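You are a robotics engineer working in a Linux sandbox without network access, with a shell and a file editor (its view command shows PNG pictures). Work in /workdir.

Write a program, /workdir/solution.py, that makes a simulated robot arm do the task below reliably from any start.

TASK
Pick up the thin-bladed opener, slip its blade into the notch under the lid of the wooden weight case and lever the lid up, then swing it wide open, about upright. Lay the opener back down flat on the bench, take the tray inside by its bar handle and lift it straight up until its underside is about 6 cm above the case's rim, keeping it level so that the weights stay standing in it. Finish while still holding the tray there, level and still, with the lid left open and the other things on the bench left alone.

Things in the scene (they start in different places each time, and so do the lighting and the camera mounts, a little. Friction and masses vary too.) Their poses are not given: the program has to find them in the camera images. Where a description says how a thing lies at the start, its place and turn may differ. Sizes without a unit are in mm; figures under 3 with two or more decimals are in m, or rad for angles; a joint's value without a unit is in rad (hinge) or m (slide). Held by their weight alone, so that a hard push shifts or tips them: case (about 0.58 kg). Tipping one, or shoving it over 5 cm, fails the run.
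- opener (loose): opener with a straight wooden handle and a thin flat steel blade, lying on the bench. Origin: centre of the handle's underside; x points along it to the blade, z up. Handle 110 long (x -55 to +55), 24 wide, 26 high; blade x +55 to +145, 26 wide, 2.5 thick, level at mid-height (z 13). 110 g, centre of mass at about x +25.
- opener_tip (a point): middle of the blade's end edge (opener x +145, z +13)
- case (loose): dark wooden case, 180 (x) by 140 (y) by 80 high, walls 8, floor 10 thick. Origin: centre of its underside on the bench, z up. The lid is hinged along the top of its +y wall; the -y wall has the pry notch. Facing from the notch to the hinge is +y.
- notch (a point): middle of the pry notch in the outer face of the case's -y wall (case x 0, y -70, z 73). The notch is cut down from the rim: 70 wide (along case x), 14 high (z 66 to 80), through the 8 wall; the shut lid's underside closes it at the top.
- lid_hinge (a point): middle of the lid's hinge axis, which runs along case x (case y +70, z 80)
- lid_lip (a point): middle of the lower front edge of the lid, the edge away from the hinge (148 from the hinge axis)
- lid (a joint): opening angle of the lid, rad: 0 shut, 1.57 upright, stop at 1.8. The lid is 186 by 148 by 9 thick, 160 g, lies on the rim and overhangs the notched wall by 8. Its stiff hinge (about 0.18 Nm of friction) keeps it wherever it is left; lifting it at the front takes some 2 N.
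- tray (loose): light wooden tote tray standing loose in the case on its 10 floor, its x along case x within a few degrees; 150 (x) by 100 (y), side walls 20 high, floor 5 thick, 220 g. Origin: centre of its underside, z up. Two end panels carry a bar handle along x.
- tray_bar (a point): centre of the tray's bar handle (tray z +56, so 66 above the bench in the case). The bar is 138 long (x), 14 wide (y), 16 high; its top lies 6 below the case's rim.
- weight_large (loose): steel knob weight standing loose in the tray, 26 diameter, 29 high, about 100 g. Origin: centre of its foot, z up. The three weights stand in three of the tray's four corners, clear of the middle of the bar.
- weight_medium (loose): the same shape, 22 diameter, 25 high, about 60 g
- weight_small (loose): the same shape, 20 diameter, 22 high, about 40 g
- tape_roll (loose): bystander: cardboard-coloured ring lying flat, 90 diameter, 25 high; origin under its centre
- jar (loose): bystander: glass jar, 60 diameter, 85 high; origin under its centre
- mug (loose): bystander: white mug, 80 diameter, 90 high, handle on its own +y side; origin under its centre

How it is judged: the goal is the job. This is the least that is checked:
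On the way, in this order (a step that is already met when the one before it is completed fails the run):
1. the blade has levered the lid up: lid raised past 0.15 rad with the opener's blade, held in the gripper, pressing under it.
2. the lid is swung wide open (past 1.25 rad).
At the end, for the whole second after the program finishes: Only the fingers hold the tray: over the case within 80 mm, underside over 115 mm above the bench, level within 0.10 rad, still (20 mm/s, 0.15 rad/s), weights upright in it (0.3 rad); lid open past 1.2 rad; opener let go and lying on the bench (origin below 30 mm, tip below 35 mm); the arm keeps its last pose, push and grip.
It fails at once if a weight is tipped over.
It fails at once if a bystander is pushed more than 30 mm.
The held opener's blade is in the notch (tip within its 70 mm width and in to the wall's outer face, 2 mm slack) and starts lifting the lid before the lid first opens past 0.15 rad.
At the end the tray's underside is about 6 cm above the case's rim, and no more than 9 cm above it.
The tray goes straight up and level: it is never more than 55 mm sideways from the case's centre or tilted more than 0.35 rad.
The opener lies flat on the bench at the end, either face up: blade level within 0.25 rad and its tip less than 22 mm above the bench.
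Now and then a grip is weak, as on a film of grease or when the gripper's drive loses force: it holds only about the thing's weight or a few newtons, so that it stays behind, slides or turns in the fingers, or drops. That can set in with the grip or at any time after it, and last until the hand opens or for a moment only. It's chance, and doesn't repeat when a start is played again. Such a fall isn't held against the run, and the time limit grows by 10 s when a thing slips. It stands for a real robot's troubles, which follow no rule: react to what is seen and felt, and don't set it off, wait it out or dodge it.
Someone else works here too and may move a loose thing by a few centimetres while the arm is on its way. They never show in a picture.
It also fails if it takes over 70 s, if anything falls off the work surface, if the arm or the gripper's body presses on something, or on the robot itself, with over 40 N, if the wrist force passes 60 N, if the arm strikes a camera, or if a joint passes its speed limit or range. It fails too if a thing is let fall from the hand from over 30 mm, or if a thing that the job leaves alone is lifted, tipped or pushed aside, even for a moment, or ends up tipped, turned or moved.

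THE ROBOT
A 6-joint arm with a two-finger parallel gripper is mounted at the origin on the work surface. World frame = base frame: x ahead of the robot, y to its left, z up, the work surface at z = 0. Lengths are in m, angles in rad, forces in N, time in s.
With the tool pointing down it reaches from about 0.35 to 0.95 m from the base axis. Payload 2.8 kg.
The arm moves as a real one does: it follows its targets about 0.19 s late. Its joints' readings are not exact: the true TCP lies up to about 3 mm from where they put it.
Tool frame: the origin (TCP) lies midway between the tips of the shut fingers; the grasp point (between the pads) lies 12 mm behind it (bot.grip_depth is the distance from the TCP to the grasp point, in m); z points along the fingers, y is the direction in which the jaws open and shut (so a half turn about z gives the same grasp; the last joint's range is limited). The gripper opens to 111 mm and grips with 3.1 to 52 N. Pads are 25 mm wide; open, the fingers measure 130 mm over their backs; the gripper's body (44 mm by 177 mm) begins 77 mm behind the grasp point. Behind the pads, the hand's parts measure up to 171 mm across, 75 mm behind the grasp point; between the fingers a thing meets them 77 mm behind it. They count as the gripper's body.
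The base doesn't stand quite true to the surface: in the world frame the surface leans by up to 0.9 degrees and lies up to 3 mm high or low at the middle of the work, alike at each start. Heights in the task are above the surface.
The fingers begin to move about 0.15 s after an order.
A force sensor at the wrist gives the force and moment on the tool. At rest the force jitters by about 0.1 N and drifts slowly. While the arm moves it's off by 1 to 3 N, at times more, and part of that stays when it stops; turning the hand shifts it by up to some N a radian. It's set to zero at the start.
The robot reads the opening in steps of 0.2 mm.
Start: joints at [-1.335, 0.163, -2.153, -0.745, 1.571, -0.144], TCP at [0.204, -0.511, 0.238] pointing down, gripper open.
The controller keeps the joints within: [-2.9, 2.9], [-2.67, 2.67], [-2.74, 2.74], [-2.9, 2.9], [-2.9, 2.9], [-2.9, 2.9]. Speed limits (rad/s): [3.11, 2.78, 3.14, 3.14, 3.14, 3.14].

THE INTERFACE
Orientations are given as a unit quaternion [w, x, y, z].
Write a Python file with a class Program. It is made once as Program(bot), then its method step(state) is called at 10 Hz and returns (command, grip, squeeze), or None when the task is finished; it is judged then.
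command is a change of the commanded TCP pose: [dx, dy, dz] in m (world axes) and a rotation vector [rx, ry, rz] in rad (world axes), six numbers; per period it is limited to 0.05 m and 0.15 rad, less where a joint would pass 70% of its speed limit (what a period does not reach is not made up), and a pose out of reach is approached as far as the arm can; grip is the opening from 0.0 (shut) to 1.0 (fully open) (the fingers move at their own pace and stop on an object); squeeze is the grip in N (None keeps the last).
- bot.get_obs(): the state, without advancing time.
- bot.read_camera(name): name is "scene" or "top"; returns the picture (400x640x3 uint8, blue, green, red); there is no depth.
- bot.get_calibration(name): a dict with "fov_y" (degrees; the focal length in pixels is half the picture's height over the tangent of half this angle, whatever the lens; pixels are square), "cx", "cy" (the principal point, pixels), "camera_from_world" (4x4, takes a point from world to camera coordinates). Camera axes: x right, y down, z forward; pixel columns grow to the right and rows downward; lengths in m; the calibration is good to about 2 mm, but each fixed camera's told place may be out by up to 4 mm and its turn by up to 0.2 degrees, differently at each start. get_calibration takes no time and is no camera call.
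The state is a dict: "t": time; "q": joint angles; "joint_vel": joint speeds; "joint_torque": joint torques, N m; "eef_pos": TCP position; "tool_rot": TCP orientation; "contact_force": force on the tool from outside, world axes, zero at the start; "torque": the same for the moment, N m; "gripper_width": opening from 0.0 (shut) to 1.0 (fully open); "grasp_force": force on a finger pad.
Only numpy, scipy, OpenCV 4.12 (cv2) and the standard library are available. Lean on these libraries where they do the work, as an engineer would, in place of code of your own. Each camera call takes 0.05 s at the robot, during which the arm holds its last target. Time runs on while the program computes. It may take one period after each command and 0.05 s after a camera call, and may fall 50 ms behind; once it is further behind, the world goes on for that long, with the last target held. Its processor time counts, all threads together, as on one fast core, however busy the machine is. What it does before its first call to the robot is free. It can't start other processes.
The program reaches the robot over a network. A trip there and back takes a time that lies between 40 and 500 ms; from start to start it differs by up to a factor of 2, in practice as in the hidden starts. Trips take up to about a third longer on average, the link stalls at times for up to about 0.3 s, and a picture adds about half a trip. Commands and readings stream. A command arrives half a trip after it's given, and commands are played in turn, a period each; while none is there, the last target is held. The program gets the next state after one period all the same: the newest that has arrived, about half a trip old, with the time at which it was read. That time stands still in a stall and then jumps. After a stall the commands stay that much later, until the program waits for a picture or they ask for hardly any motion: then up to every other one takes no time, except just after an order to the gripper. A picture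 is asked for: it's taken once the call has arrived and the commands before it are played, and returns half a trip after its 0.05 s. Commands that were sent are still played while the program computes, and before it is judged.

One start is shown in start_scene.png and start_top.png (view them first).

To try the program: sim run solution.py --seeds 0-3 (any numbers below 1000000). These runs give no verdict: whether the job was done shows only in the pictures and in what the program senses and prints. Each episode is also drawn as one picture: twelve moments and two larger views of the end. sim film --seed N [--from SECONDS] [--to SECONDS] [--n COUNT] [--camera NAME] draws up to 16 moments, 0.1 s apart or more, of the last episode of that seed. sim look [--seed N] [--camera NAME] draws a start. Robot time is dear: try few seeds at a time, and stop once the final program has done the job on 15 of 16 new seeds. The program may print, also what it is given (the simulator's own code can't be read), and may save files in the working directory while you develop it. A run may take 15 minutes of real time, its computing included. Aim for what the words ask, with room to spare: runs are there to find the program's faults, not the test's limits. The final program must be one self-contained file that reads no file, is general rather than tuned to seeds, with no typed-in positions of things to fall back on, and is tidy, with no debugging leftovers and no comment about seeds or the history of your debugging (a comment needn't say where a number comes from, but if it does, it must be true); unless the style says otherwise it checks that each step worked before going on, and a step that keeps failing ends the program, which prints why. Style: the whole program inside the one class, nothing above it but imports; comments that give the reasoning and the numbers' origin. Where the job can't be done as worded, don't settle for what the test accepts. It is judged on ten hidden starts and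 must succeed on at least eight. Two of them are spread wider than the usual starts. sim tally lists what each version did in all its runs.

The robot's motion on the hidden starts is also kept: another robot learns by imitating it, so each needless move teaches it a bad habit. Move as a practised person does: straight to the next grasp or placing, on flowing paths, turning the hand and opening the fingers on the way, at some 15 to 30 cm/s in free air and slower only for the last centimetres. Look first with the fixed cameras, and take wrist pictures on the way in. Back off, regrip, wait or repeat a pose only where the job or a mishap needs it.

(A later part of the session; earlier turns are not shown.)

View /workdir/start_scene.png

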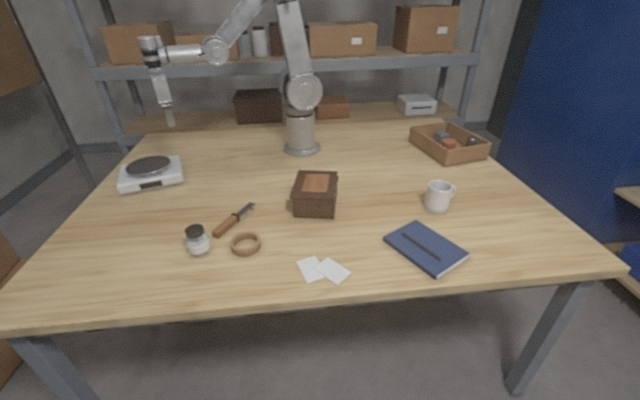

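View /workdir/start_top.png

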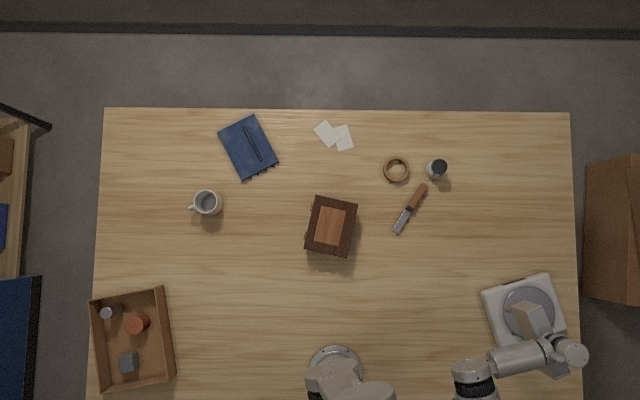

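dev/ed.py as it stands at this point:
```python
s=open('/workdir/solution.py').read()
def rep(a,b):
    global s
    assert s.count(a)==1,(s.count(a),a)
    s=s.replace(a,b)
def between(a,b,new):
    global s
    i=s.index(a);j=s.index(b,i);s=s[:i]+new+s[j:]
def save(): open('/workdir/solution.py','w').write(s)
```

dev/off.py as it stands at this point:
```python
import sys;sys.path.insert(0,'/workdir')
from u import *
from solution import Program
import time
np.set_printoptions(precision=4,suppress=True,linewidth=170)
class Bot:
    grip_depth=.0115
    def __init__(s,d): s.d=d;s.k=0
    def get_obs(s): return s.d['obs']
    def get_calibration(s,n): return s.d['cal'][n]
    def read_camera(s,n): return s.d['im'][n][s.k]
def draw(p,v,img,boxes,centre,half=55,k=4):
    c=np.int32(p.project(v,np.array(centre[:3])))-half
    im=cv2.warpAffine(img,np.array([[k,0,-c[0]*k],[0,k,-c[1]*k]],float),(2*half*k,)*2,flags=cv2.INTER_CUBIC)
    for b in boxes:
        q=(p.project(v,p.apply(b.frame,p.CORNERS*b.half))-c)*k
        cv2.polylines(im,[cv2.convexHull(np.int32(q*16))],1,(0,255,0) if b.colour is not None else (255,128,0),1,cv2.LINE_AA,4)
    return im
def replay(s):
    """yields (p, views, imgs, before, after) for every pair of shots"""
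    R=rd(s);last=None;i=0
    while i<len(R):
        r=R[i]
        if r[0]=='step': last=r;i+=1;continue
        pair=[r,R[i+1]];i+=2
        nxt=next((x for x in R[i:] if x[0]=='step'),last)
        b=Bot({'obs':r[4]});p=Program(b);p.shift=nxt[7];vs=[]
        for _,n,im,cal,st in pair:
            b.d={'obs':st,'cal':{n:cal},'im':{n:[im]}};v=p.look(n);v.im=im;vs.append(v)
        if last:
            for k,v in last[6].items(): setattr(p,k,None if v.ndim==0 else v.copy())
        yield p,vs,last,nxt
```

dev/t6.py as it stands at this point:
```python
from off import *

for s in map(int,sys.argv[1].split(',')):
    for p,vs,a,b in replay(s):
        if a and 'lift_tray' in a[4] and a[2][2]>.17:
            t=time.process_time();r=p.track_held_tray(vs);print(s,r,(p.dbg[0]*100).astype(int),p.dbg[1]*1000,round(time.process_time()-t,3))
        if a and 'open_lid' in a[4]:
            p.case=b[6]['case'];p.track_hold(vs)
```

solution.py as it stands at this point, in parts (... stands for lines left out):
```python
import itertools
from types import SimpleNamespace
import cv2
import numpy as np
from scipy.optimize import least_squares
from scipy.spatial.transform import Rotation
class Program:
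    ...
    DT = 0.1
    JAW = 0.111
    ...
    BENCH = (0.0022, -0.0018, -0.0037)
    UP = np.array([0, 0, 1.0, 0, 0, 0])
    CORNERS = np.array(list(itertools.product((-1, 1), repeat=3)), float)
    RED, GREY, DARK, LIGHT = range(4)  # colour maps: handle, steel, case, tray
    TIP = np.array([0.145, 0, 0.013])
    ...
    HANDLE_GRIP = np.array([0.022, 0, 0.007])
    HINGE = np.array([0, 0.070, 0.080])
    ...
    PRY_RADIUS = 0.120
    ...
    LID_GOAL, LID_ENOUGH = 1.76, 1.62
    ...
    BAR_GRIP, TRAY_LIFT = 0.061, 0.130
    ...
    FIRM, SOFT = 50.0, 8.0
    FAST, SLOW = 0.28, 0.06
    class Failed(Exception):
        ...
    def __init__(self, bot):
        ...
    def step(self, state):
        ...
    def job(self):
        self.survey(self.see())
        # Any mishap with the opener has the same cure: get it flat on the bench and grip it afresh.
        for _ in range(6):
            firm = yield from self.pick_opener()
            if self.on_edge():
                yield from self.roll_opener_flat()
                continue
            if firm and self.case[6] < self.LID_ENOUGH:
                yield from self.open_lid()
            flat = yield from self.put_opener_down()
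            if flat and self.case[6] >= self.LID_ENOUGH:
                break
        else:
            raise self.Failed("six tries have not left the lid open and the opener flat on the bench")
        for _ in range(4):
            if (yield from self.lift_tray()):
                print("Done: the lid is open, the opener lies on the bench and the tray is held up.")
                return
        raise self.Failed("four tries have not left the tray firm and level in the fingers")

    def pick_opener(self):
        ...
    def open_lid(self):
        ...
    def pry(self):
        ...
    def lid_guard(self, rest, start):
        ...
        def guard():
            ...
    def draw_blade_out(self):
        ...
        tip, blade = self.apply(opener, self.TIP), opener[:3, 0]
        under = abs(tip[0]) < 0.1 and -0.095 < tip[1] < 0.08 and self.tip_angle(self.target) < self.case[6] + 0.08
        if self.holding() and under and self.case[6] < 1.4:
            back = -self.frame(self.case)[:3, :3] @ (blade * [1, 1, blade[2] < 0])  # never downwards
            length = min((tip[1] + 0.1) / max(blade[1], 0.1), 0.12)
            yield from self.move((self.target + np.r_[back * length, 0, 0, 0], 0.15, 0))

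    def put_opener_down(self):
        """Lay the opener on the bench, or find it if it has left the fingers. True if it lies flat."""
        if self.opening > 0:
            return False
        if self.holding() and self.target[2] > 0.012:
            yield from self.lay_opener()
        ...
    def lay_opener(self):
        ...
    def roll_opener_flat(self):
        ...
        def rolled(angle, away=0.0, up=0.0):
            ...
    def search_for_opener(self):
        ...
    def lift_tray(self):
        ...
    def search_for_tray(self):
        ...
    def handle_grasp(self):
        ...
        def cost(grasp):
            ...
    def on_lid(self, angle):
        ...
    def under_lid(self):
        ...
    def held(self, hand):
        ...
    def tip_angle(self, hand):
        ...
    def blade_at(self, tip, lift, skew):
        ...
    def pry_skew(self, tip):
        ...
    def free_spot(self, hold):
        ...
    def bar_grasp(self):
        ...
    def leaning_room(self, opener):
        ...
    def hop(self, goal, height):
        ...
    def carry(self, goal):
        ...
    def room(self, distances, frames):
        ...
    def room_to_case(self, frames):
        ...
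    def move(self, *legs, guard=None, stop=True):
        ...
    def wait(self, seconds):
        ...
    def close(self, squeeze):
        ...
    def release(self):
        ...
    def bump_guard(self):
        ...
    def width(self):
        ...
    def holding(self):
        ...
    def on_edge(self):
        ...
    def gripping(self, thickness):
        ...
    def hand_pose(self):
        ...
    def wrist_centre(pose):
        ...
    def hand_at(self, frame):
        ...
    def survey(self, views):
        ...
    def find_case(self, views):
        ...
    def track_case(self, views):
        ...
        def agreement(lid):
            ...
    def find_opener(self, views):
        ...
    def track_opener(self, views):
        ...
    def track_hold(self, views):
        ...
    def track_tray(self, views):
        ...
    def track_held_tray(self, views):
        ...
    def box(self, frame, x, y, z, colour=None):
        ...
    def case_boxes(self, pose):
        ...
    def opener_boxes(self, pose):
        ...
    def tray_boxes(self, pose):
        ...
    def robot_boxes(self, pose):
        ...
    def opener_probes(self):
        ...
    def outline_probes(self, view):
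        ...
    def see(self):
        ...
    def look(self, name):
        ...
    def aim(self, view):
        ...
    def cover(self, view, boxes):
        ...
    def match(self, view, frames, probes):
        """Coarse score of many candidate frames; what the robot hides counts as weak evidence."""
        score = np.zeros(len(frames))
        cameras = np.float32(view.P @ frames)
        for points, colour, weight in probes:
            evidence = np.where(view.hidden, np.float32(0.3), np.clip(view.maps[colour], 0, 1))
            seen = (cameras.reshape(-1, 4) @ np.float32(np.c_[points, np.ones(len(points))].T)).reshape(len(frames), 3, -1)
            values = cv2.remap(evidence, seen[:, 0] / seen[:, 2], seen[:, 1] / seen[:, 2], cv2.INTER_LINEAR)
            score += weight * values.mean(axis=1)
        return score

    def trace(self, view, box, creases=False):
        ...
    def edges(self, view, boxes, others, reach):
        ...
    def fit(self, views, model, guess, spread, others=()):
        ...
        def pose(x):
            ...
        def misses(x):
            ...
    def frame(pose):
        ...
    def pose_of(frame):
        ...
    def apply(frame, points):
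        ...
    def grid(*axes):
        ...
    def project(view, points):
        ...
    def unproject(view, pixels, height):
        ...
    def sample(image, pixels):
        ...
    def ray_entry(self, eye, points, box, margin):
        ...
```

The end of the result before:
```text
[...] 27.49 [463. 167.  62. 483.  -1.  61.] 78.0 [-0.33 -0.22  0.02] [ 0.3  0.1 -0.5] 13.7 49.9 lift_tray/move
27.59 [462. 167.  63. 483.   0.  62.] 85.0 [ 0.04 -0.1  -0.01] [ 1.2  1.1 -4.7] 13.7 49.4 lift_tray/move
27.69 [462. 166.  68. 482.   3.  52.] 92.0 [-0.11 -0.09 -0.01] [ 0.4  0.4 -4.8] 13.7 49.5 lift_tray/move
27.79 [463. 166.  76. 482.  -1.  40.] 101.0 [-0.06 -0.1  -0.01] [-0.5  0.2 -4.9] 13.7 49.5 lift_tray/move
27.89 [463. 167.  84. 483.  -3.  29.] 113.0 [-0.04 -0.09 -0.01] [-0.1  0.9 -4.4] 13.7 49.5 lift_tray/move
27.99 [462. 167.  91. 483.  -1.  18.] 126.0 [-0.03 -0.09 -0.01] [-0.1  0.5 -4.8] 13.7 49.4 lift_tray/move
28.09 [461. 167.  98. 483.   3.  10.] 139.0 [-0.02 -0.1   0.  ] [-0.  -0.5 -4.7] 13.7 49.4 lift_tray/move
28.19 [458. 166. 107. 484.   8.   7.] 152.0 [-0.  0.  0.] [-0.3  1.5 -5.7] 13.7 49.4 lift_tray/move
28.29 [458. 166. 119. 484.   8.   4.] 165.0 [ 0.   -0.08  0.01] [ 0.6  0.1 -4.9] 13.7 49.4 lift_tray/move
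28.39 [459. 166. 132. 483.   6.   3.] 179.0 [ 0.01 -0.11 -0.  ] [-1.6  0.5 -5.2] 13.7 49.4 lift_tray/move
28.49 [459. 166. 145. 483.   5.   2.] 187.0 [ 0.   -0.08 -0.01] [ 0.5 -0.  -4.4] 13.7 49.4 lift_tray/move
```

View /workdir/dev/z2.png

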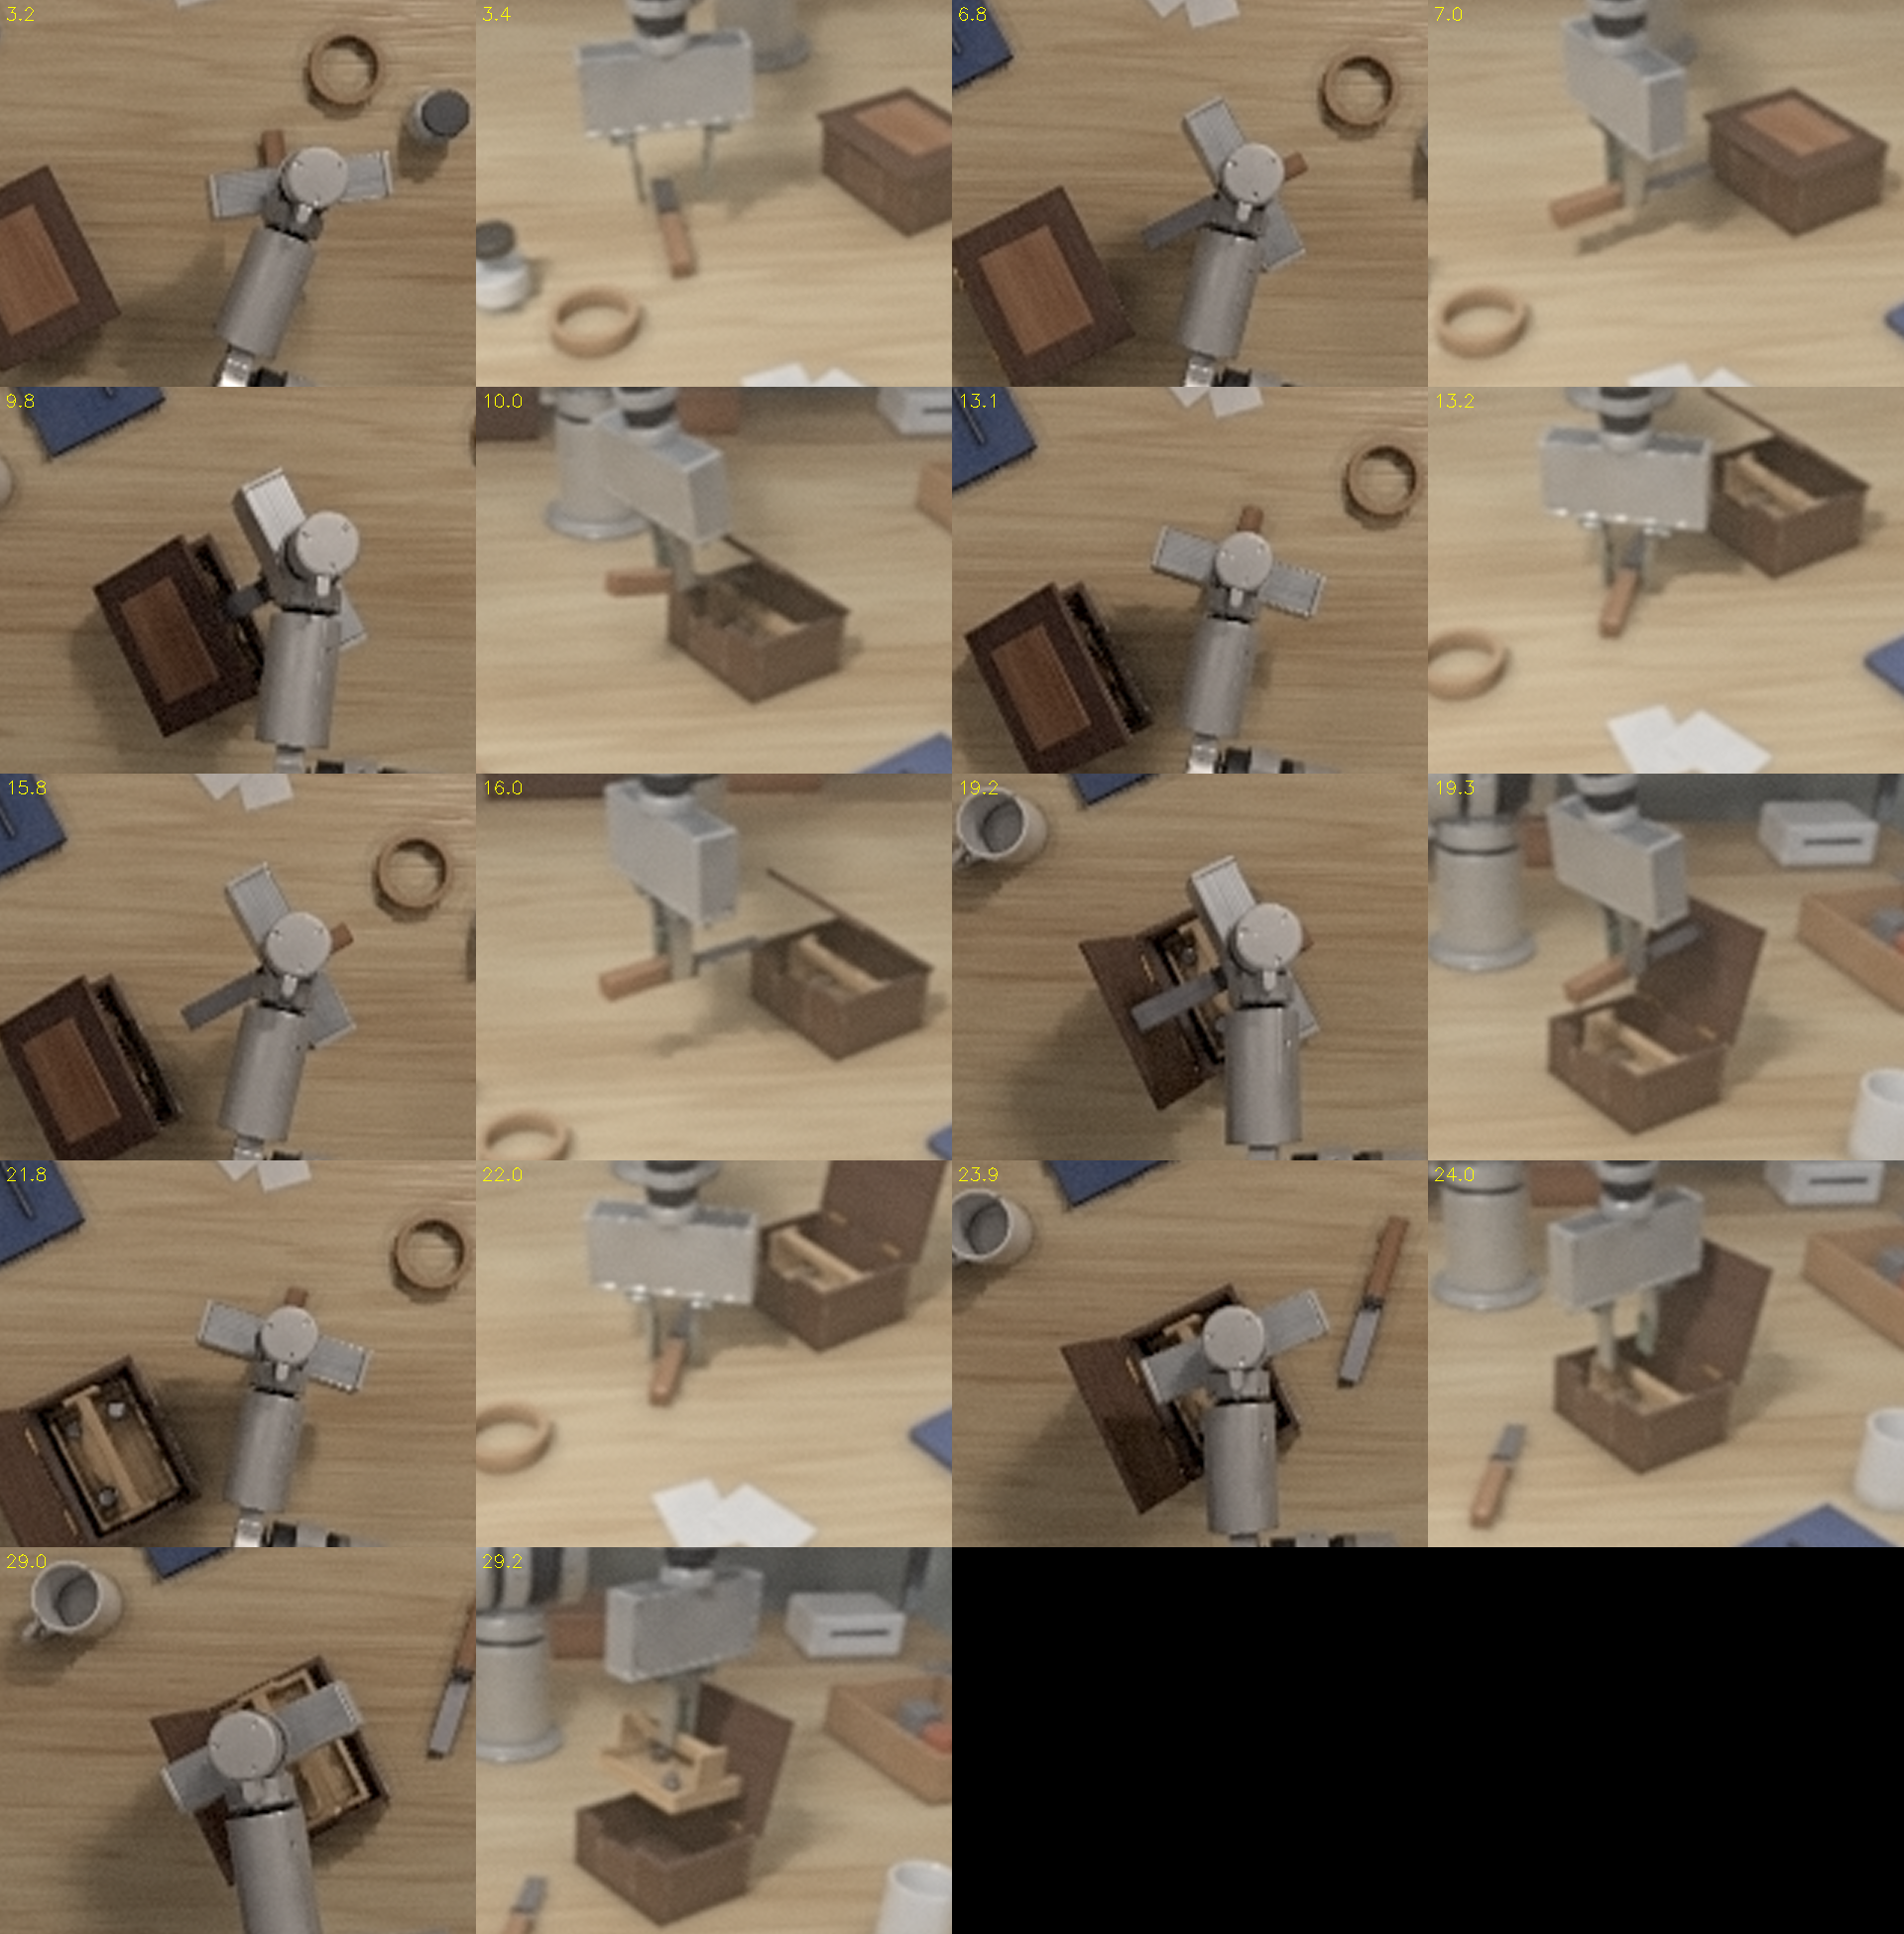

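```bash
cd /workdir/dev; python3 - <<'E'
from ed import *
between('        """Coarse score of many',"            seen = (cameras",'''        """Coarse score of many candidate frames.

        What the robot hides counts as weak evidence, and so does red on the case, which is red anyway.
        """
        score = np.zeros(len(frames))
        cameras = np.float32(view.P @ frames)
        case = self.cover(view, self.case_boxes(self.case))
        for points, colour, weight in probes:
            unknown = view.hidden | case if colour == self.RED else view.hidden
            evidence = np.where(unknown, np.float32(0.3), np.clip(view.maps[colour], 0, 1))
''')
save()
E
sed -i "s/p.case=b\[6\]\['case'\];p.track_hold/p.case=b[6]['case'];print(s,end=' ');p.track_hold/" t6.py; python3 t6.py 3,4,5,8,9,10,11,12,14 | grep hold
cat > t9.py <<'E'
from off import *
for s in map(int,sys.argv[1].split(',')):
    R=[r for r in rd(s) if r[0]=='step'];c=R[-1][6]['case'];p=Program(Bot({'obs':R[0][1]}));C=p.frame(c)[:3,:3]
    pre=[r[1]['torque'] for r in R if r[4]=='lift_tray/close' and r[1]['grasp_force']==0][-5:]
    end=[r[1]['torque'] for r in R[-9:]]
    F=np.mean([r[1]['contact_force'][2] for r in R[-9:]])
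    off=(np.linalg.inv(p.frame(R[-1][6]['tray']))@p.frame(R[-1][2]))[0,3]
    print(s,'grasp x %.1f  com-grasp %.1f  raw %.1f  Fz %.1f lid %.2f z %.3f'%(off*1000,(C.T@(np.mean(end,0)-np.mean(pre,0)))[1]/4.2*1000,(C.T@np.mean(end,0))[1]/4.2*1000,F,c[6],R[-1][2][2]))
E
python3 t9.py 0,6,3,4,5,8,9,10,11,12,14
```

```text
3 hold [0.006 0.    0.    0.    0.    0.   ] [ 0.0017 -0.0023  0.0007  0.      0.0095  0.    ] 0.64529455 0.4134755292907357
3 hold [-0.     0.    -0.004  0.     0.2    0.   ] [-0.0015 -0.002   0.0015  0.      0.2619  0.    ] 0.73421943 0.39421783154830337
3 hold [0.006 0.    0.    0.    0.    0.   ] [ 0.001  -0.004   0.0012  0.      0.0187  0.    ] 0.65474814 0.4016171391122043
3 hold [0.006 0.    0.    0.    0.    0.   ] [-0.0014 -0.0018  0.0007  0.     -0.0126  0.    ] 0.5681315 0.40761093562468886
4 hold [-0.  0.  0.  0.  0.  0.] [-0.0016  0.0081 -0.0012  0.      0.0109  0.    ] 0.47331372 0.36005079047754407
4 hold [-0.018  0.     0.     0.     1.05   0.   ] [-0.016  -0.0065 -0.0012  0.      1.1039  0.    ] 0.27675807 0.14242512360215187
4 hold [-0.  0.  0.  0.  0.  0.] [-0.0032  0.0036  0.004   0.      0.0139  0.    ] 0.55997217 0.3849305287003517
4 hold [-0.  0.  0.  0.  0.  0.] [-0.003   0.0041  0.0064  0.      0.048   0.    ] 0.67245704 0.4502735212445259
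5 hold [-0.  0.  0.  0.  0.  0.] [-0.0018  0.002  -0.0018  0.     -0.0042  0.    ] 0.6188761 0.36843288503587246
5 hold [-0.006  0.     0.     0.     0.     0.   ] [ 0.0005  0.0029  0.0027  0.     -0.0698  0.    ] 0.7193971 0.44831211399286985
8 hold [0.012 0.    0.    0.    0.    0.   ] [ 0.0082 -0.0013 -0.0007  0.      0.0465  0.    ] 0.5381587 0.38496821792796254
8 hold [-0.  0.  0.  0.  0.  0.] [-0.0073 -0.0033  0.0082  0.      0.0515  0.    ] 0.6464364 0.4540504217147827
9 hold [0.006 0.    0.    0.    0.    0.   ] [ 0.0038 -0.0039  0.0001  0.     -0.0027  0.    ] 0.58069396 0.4513384457677603
9 hold [0.012 0.    0.    0.    0.9   0.   ] [-0.008   0.0044 -0.0129  0.      0.1159  0.    ] 0.36044624 0.265447873973244
9 hold [-0.     0.    -0.004  0.     0.     0.   ] [-0.0018 -0.0038  0.0008  0.      0.0484  0.    ] 0.6746462 0.42001969274133444
9 hold [-0.     0.    -0.004  0.     0.     0.   ] [ 0.0006 -0.0004 -0.0012  0.      0.0236  0.    ] 0.5979786 0.4692604038864374
10 hold [-0.  0.  0.  0.  0.  0.] [ 0.0021 -0.0035 -0.0017  0.      0.0146  0.    ] 0.5874779 0.37442175205796957
10 hold [0.006 0.    0.    0.    0.    0.   ] [-0.0034 -0.0018 -0.0074  0.      0.0054  0.    ] 0.5957452 0.312359694915358
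11 hold [-0.  0.  0.  0.  0.  0.] [-0.0036  0.0047 -0.0014  0.      0.046   0.    ] 0.6002606 0.4400432840920985
11 hold [0.006 0.    0.    0.    0.    0.   ] [ 0.0045  0.0024  0.0036  0.     -0.03    0.    ] 0.6278198 0.43828319758176804
12 hold [0.006 0.    0.    0.    0.    0.   ] [ 0.0018 -0.0022 -0.002   0.      0.0224  0.    ] 0.5137847 0.3055774951353669
12 hold [ 0.006  0.    -0.004  0.     0.     0.   ] [-0.0002 -0.0035 -0.0013  0.      0.0305  0.    ] 0.59126663 0.4136483948677778
14 hold [-0.012  0.     0.     0.     0.     0.   ] [-0.007   0.0027  0.0006  0.     -0.0123  0.    ] 0.49288923 0.34745077043771744
14 hold [ 0.024  0.     0.     0.    -1.     0.   ] [ 0.0072 -0.0028 -0.0004  0.     -0.7284  0.    ] 0.28719234 0.2588920593261719
14 hold [-0.006  0.     0.     0.     0.     0.   ] [-0.0031 -0.004   0.0017  0.      0.0238  0.    ] 0.46555337 0.3242827681824565
14 hold [-0.006  0.     0.     0.     0.     0.   ] [-0.0048 -0.0008  0.0003  0.      0.0771  0.    ] 0.6446355 0.4161129519343376
0 grasp x -0.1  com-grasp 5.7  raw 7.8  Fz -5.3 lid 1.75 z 0.191
6 grasp x 0.1  com-grasp 10.3  raw 12.9  Fz -3.9 lid 1.68 z 0.191
3 grasp x 0.1  com-grasp -8.5  raw -10.1  Fz -5.0 lid 1.75 z 0.191
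4 grasp x 8.3  com-grasp 3.1  raw -1.6  Fz -4.2 lid 1.76 z 0.191
5 grasp x 0.3  com-grasp -1.0  raw -3.2  Fz -4.5 lid 1.74 z 0.191
8 grasp x -0.0  com-grasp -8.1  raw -11.1  Fz -4.9 lid 1.73 z 0.191
9 grasp x 12.1  com-grasp -13.3  raw -14.1  Fz -5.3 lid 1.78 z 0.191
10 grasp x -0.0  com-grasp -5.7  raw -5.6  Fz -3.7 lid 1.77 z 0.191
11 grasp x 12.3  com-grasp 14.1  raw 12.7  Fz -4.3 lid 1.79 z 0.191
12 grasp x 0.0  com-grasp -5.1  raw -9.6  Fz -4.2 lid 1.76 z 0.191
14 grasp x 8.2  com-grasp -14.4  raw -15.1  Fz -4.5 lid 1.76 z 0.191
```

```bash
cd /workdir/dev; cat > t10.py <<'E'
from off import *
import io,contextlib
np.set_printoptions(precision=1)
o=[]
for s in map(int,sys.argv[1].split(',')):
    R=[r for r in rd(s) if r[0]=='step'];c=R[-1][6]['case'];p=Program(Bot({'obs':R[0][1]}));C=p.frame(c)[:3,:3]
    pre=[r[1]['torque'] for r in R if r[4]=='lift_tray/close' and r[1]['grasp_force']==0][-5:]
    end=[r[1]['torque'] for r in R[-9:]]
    off=(np.linalg.inv(p.frame(R[-1][6]['tray']))@p.frame(R[-1][2]))[0,3]*1000
    com=off+(C.T@(np.mean(end,0)-np.mean(pre,0)))[1]/4.2*1000;lat=[]
    for p,vs,a,b in replay(s):
        if a and 'open_lid' in a[4] and a[2][2]<.075:
            H=p.held(vs[0].hand)
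            lat.append(p.fit(vs[:1],lambda d:p.opener_boxes(p.pose_of(H@p.frame(d))),np.zeros(6),[.01,.01,0,0,0,0])[0][1]*1000)
        if a and 'put_opener_down' in a[4] and b[6]['tray'].ndim:
            v=vs[0];T=p.frame(b[6]['tray'])
            corners=p.grid([-.043,.043],[-.029,.029],[.02]);patch=p.grid(np.linspace(-.018,.018,19),np.linspace(-.015,.015,15),[0])
            g=p.sample(v.maps[1],p.project(v,p.apply(T,corners[:,None]+patch)))
            f1=np.clip(g,0,.5).sum(1);lo=np.median(g[np.argmin(f1)]);f2=np.clip(g-lo-.15,0,None).sum(1);f3=(g>(g.max(1,keepdims=True)+lo)/2).sum(1)*(f1>f1.min())
            px=p.project(v,p.apply(T,p.grid(np.arange(-80,80,.5)/1000,np.arange(-60,60,.5)/1000,[.02]))).reshape(320,240,2)
            im=np.uint8(255*(p.sample(v.im,px)/255)**.7);cv2.putText(im,str(s),(5,20),0,.7,(0,255,255))
            o+=[im,cv2.cvtColor(np.uint8(np.clip(p.sample(v.maps[1],px)*100+128,0,255)),8)]
            break
    print(s,'com %.1f'%com,'lat',np.array(lat),'corr %.1f'%(com-lat[0]),f1,f2,f3)
cv2.imwrite('z.png',grid(o,8))
E
python3 t10.py 0,6,3,4,5,8,9,10,12,14
```

View /workdir/dev/z.png

```text
0 com 5.6 lat [1.] corr 4.6 [ 0.  30.5 45.3 18.8] [  4.1  79.  109.2  46. ] [  0  76 106  54]
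6 com 10.3 lat [-2.1] corr 12.4 [ 0.  29.  30.3 61.8] [ 0.  33.5 36.1 79.2] [  0  54  53 105]
3 com -8.4 lat [-2.4 -3.5] corr -6.0 [ 0.  38.3  7.  14.7] [ 0.5 86.2 31.6 54.4] [ 0 93 49 66]
4 com 11.4 lat [2.7] corr 8.7 [ 0.  30.  23.7 55.7] [  1.4  66.8  60.7 124.9] [  0  63  63 111]
5 com -0.7 lat [3.] corr -3.7 [ 0.  43.3 32.5 40.3] [ 0.  76.8 57.1 72.3] [ 0 88 68 81]
8 com -8.1 lat [-1.7] corr -6.4 [ 0.  54.2 35.5 23.3] [ 0.2 83.2 48.6 31.3] [ 0 88 67 51]
9 com -1.2 lat [-5.2] corr 3.9 [ 0.  18.  45.2 40.9] [ 0.1 36.2 85.5 75.6] [ 0 47 90 84]
10 com -5.7 lat [-3.6] corr -2.1 [ 0.  47.6 24.1 27.7] [ 0.5 90.9 51.6 54.7] [ 0 95 59 70]
12 com -5.0 lat [-1.3] corr -3.7 [ 0.  53.1 26.5 31.7] [  0.5 134.5  65.6  79.2] [  0 120  63  76]
14 com -6.3 lat [0.6] corr -6.9 [ 0.  28.  36.7 14.6] [ 0.  47.8 62.2 26.4] [ 0 59 75 44]
```

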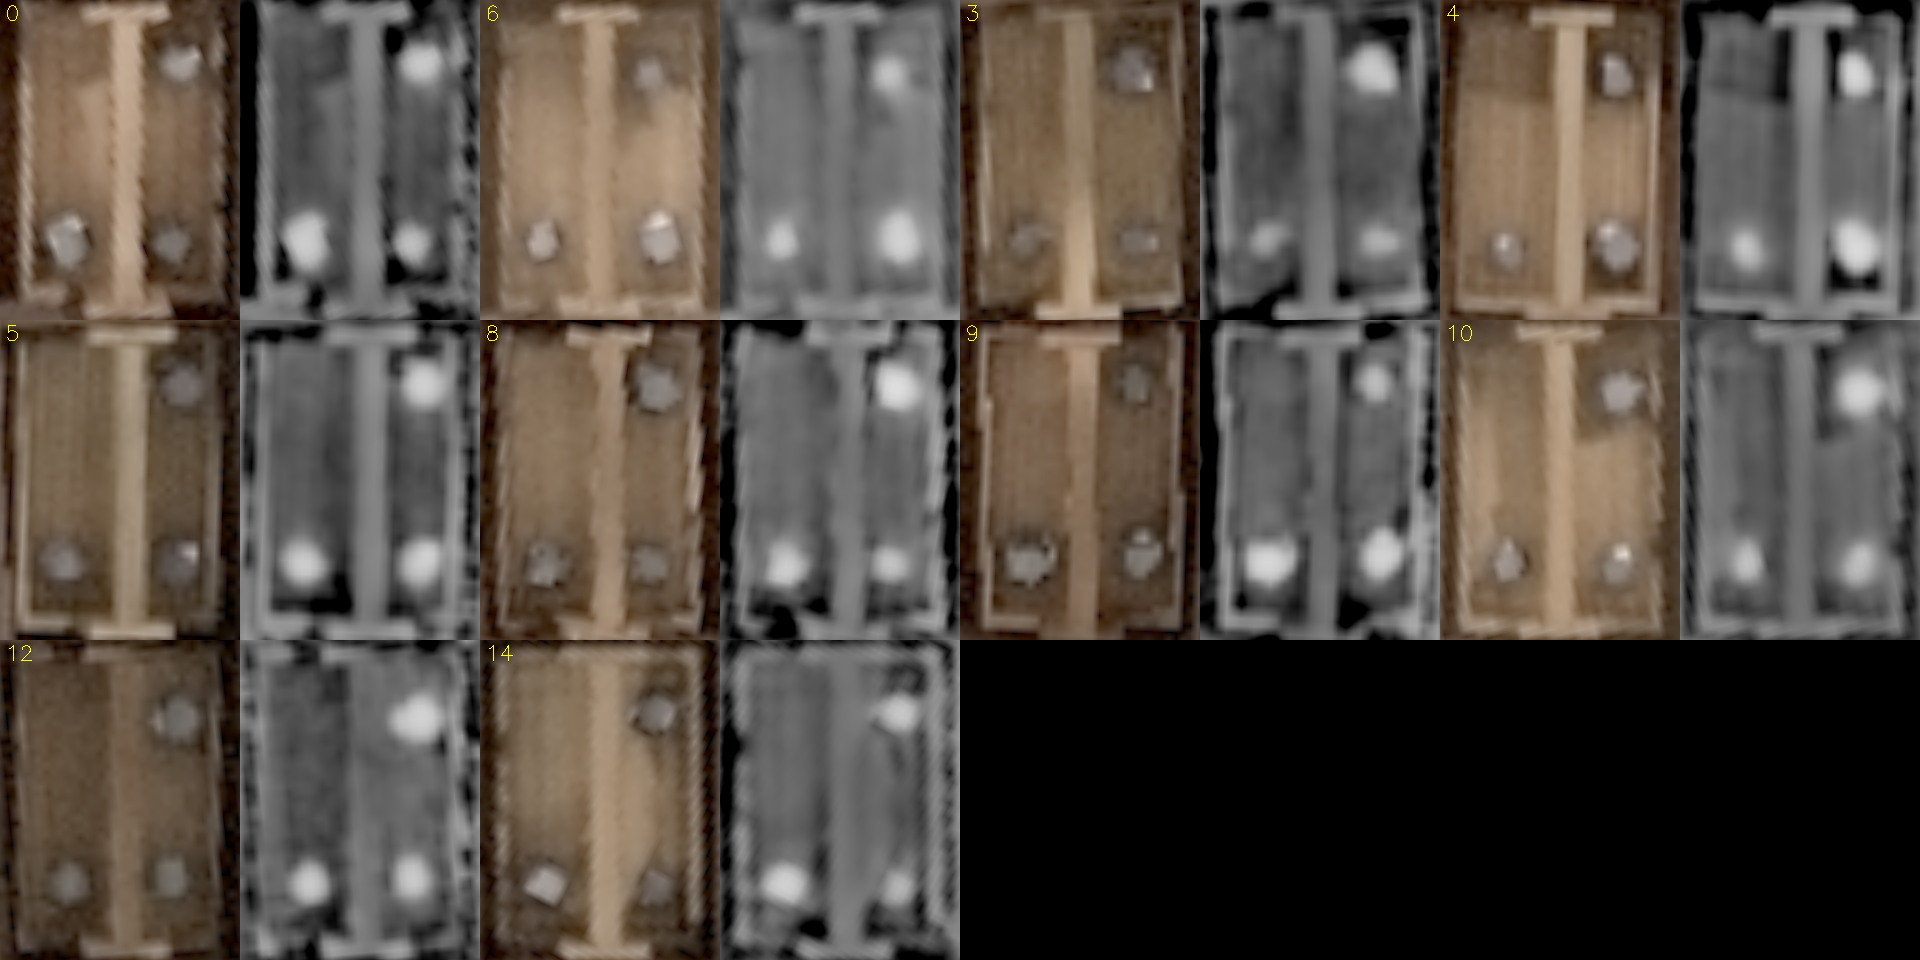

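```bash
cd /workdir/dev; cat > t11.py <<'E'
from off import *
o=[]
for s,t0 in ((14,9.7),(4,9.3),(3,9.0)):
  for p,vs,a,b in replay(s):
    if a and abs(a[1]['t']-t0)<.2:
        p.case=b[6]['case'];print(vs[0].hand,vs[1].hand)
        pad=p.frame([.022,0,.016,0,0,0]);g=p.held(vs[1].hand)@pad
        sl=p.grid([0],[0],[0],[0],np.arange(-1.2,1.3,.1),[0])
        for v in vs:
            print((100*p.match(v,g@p.frame(sl)@np.linalg.inv(pad),p.opener_probes())).astype(int))
        p.track_hold(vs)
        for v in vs:
            T=p.pose_of(p.held(vs[1].hand))
            o+=[draw(p,v,v.im,p.opener_boxes(T),T,48,5),draw(p,v,np.uint8(np.dstack([np.clip(v.maps[1],0,1),v.hidden*.4,np.clip(v.maps[0],0,1)])*255),[],T,48,5)]
cv2.imwrite('z.png',grid(o,4))
E
python3 t11.py
```

View /workdir/dev/z.png

```text
[ 0.505   0.0596  0.1387 -1.0846  0.1978 -0.0028] [ 0.5067  0.0549  0.1345 -1.0881  0.1976 -0.0056]
[ 8  8 17 22 30 31 32 27 27 24 21 21 20 20 20 19 19 21 23 23 25 22 23 17 10]
[ 4  3  2  1  1  4  4  4  4  3  4  5 -1  0  5 11 18 22 21 12  4  3  2  3  4]
hold [ 0.024  0.     0.     0.    -1.     0.   ] [ 0.0072 -0.0028 -0.0004  0.     -0.7284  0.    ] 0.28719234 0.2588920593261719
[ 0.4961  0.1937  0.1691 -1.4807  0.196  -0.0014] [ 0.4958  0.1952  0.1679 -1.482   0.1959 -0.0027]
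[11  7  6  6  5  6  4  4  5  5  5  5  5  6  6  6  5  4  4  4  5  5  6  8  9]
[ 8 10  9  7  8  9  6  5  0 -2 -2  0  0  0  0 -1  0  1  5 12 18 14 10  7  5]
hold [-0.018  0.     0.     0.     1.05   0.   ] [-0.016  -0.0065 -0.0012  0.      1.1039  0.    ] 0.27675807 0.14242512360215187
[ 0.5855 -0.1881  0.0885 -1.6044  0.1022  0.0077] [ 0.5847 -0.1868  0.086  -1.6029  0.0921  0.0049]
[ 6  1 17 27 33 38 43 43 41 39 38 36 36 35 35 35 36 37 39 40 42 41 36 31 24]
[ 3  5  3  5  4  4  3  0  0  0  4 10 19 29 36 37 24  9  0  0  3  5  4  5  5]
hold [-0.     0.    -0.004  0.     0.2    0.   ] [-0.0015 -0.002   0.0015  0.      0.2619  0.    ] 0.73421943 0.39421783154830337
```

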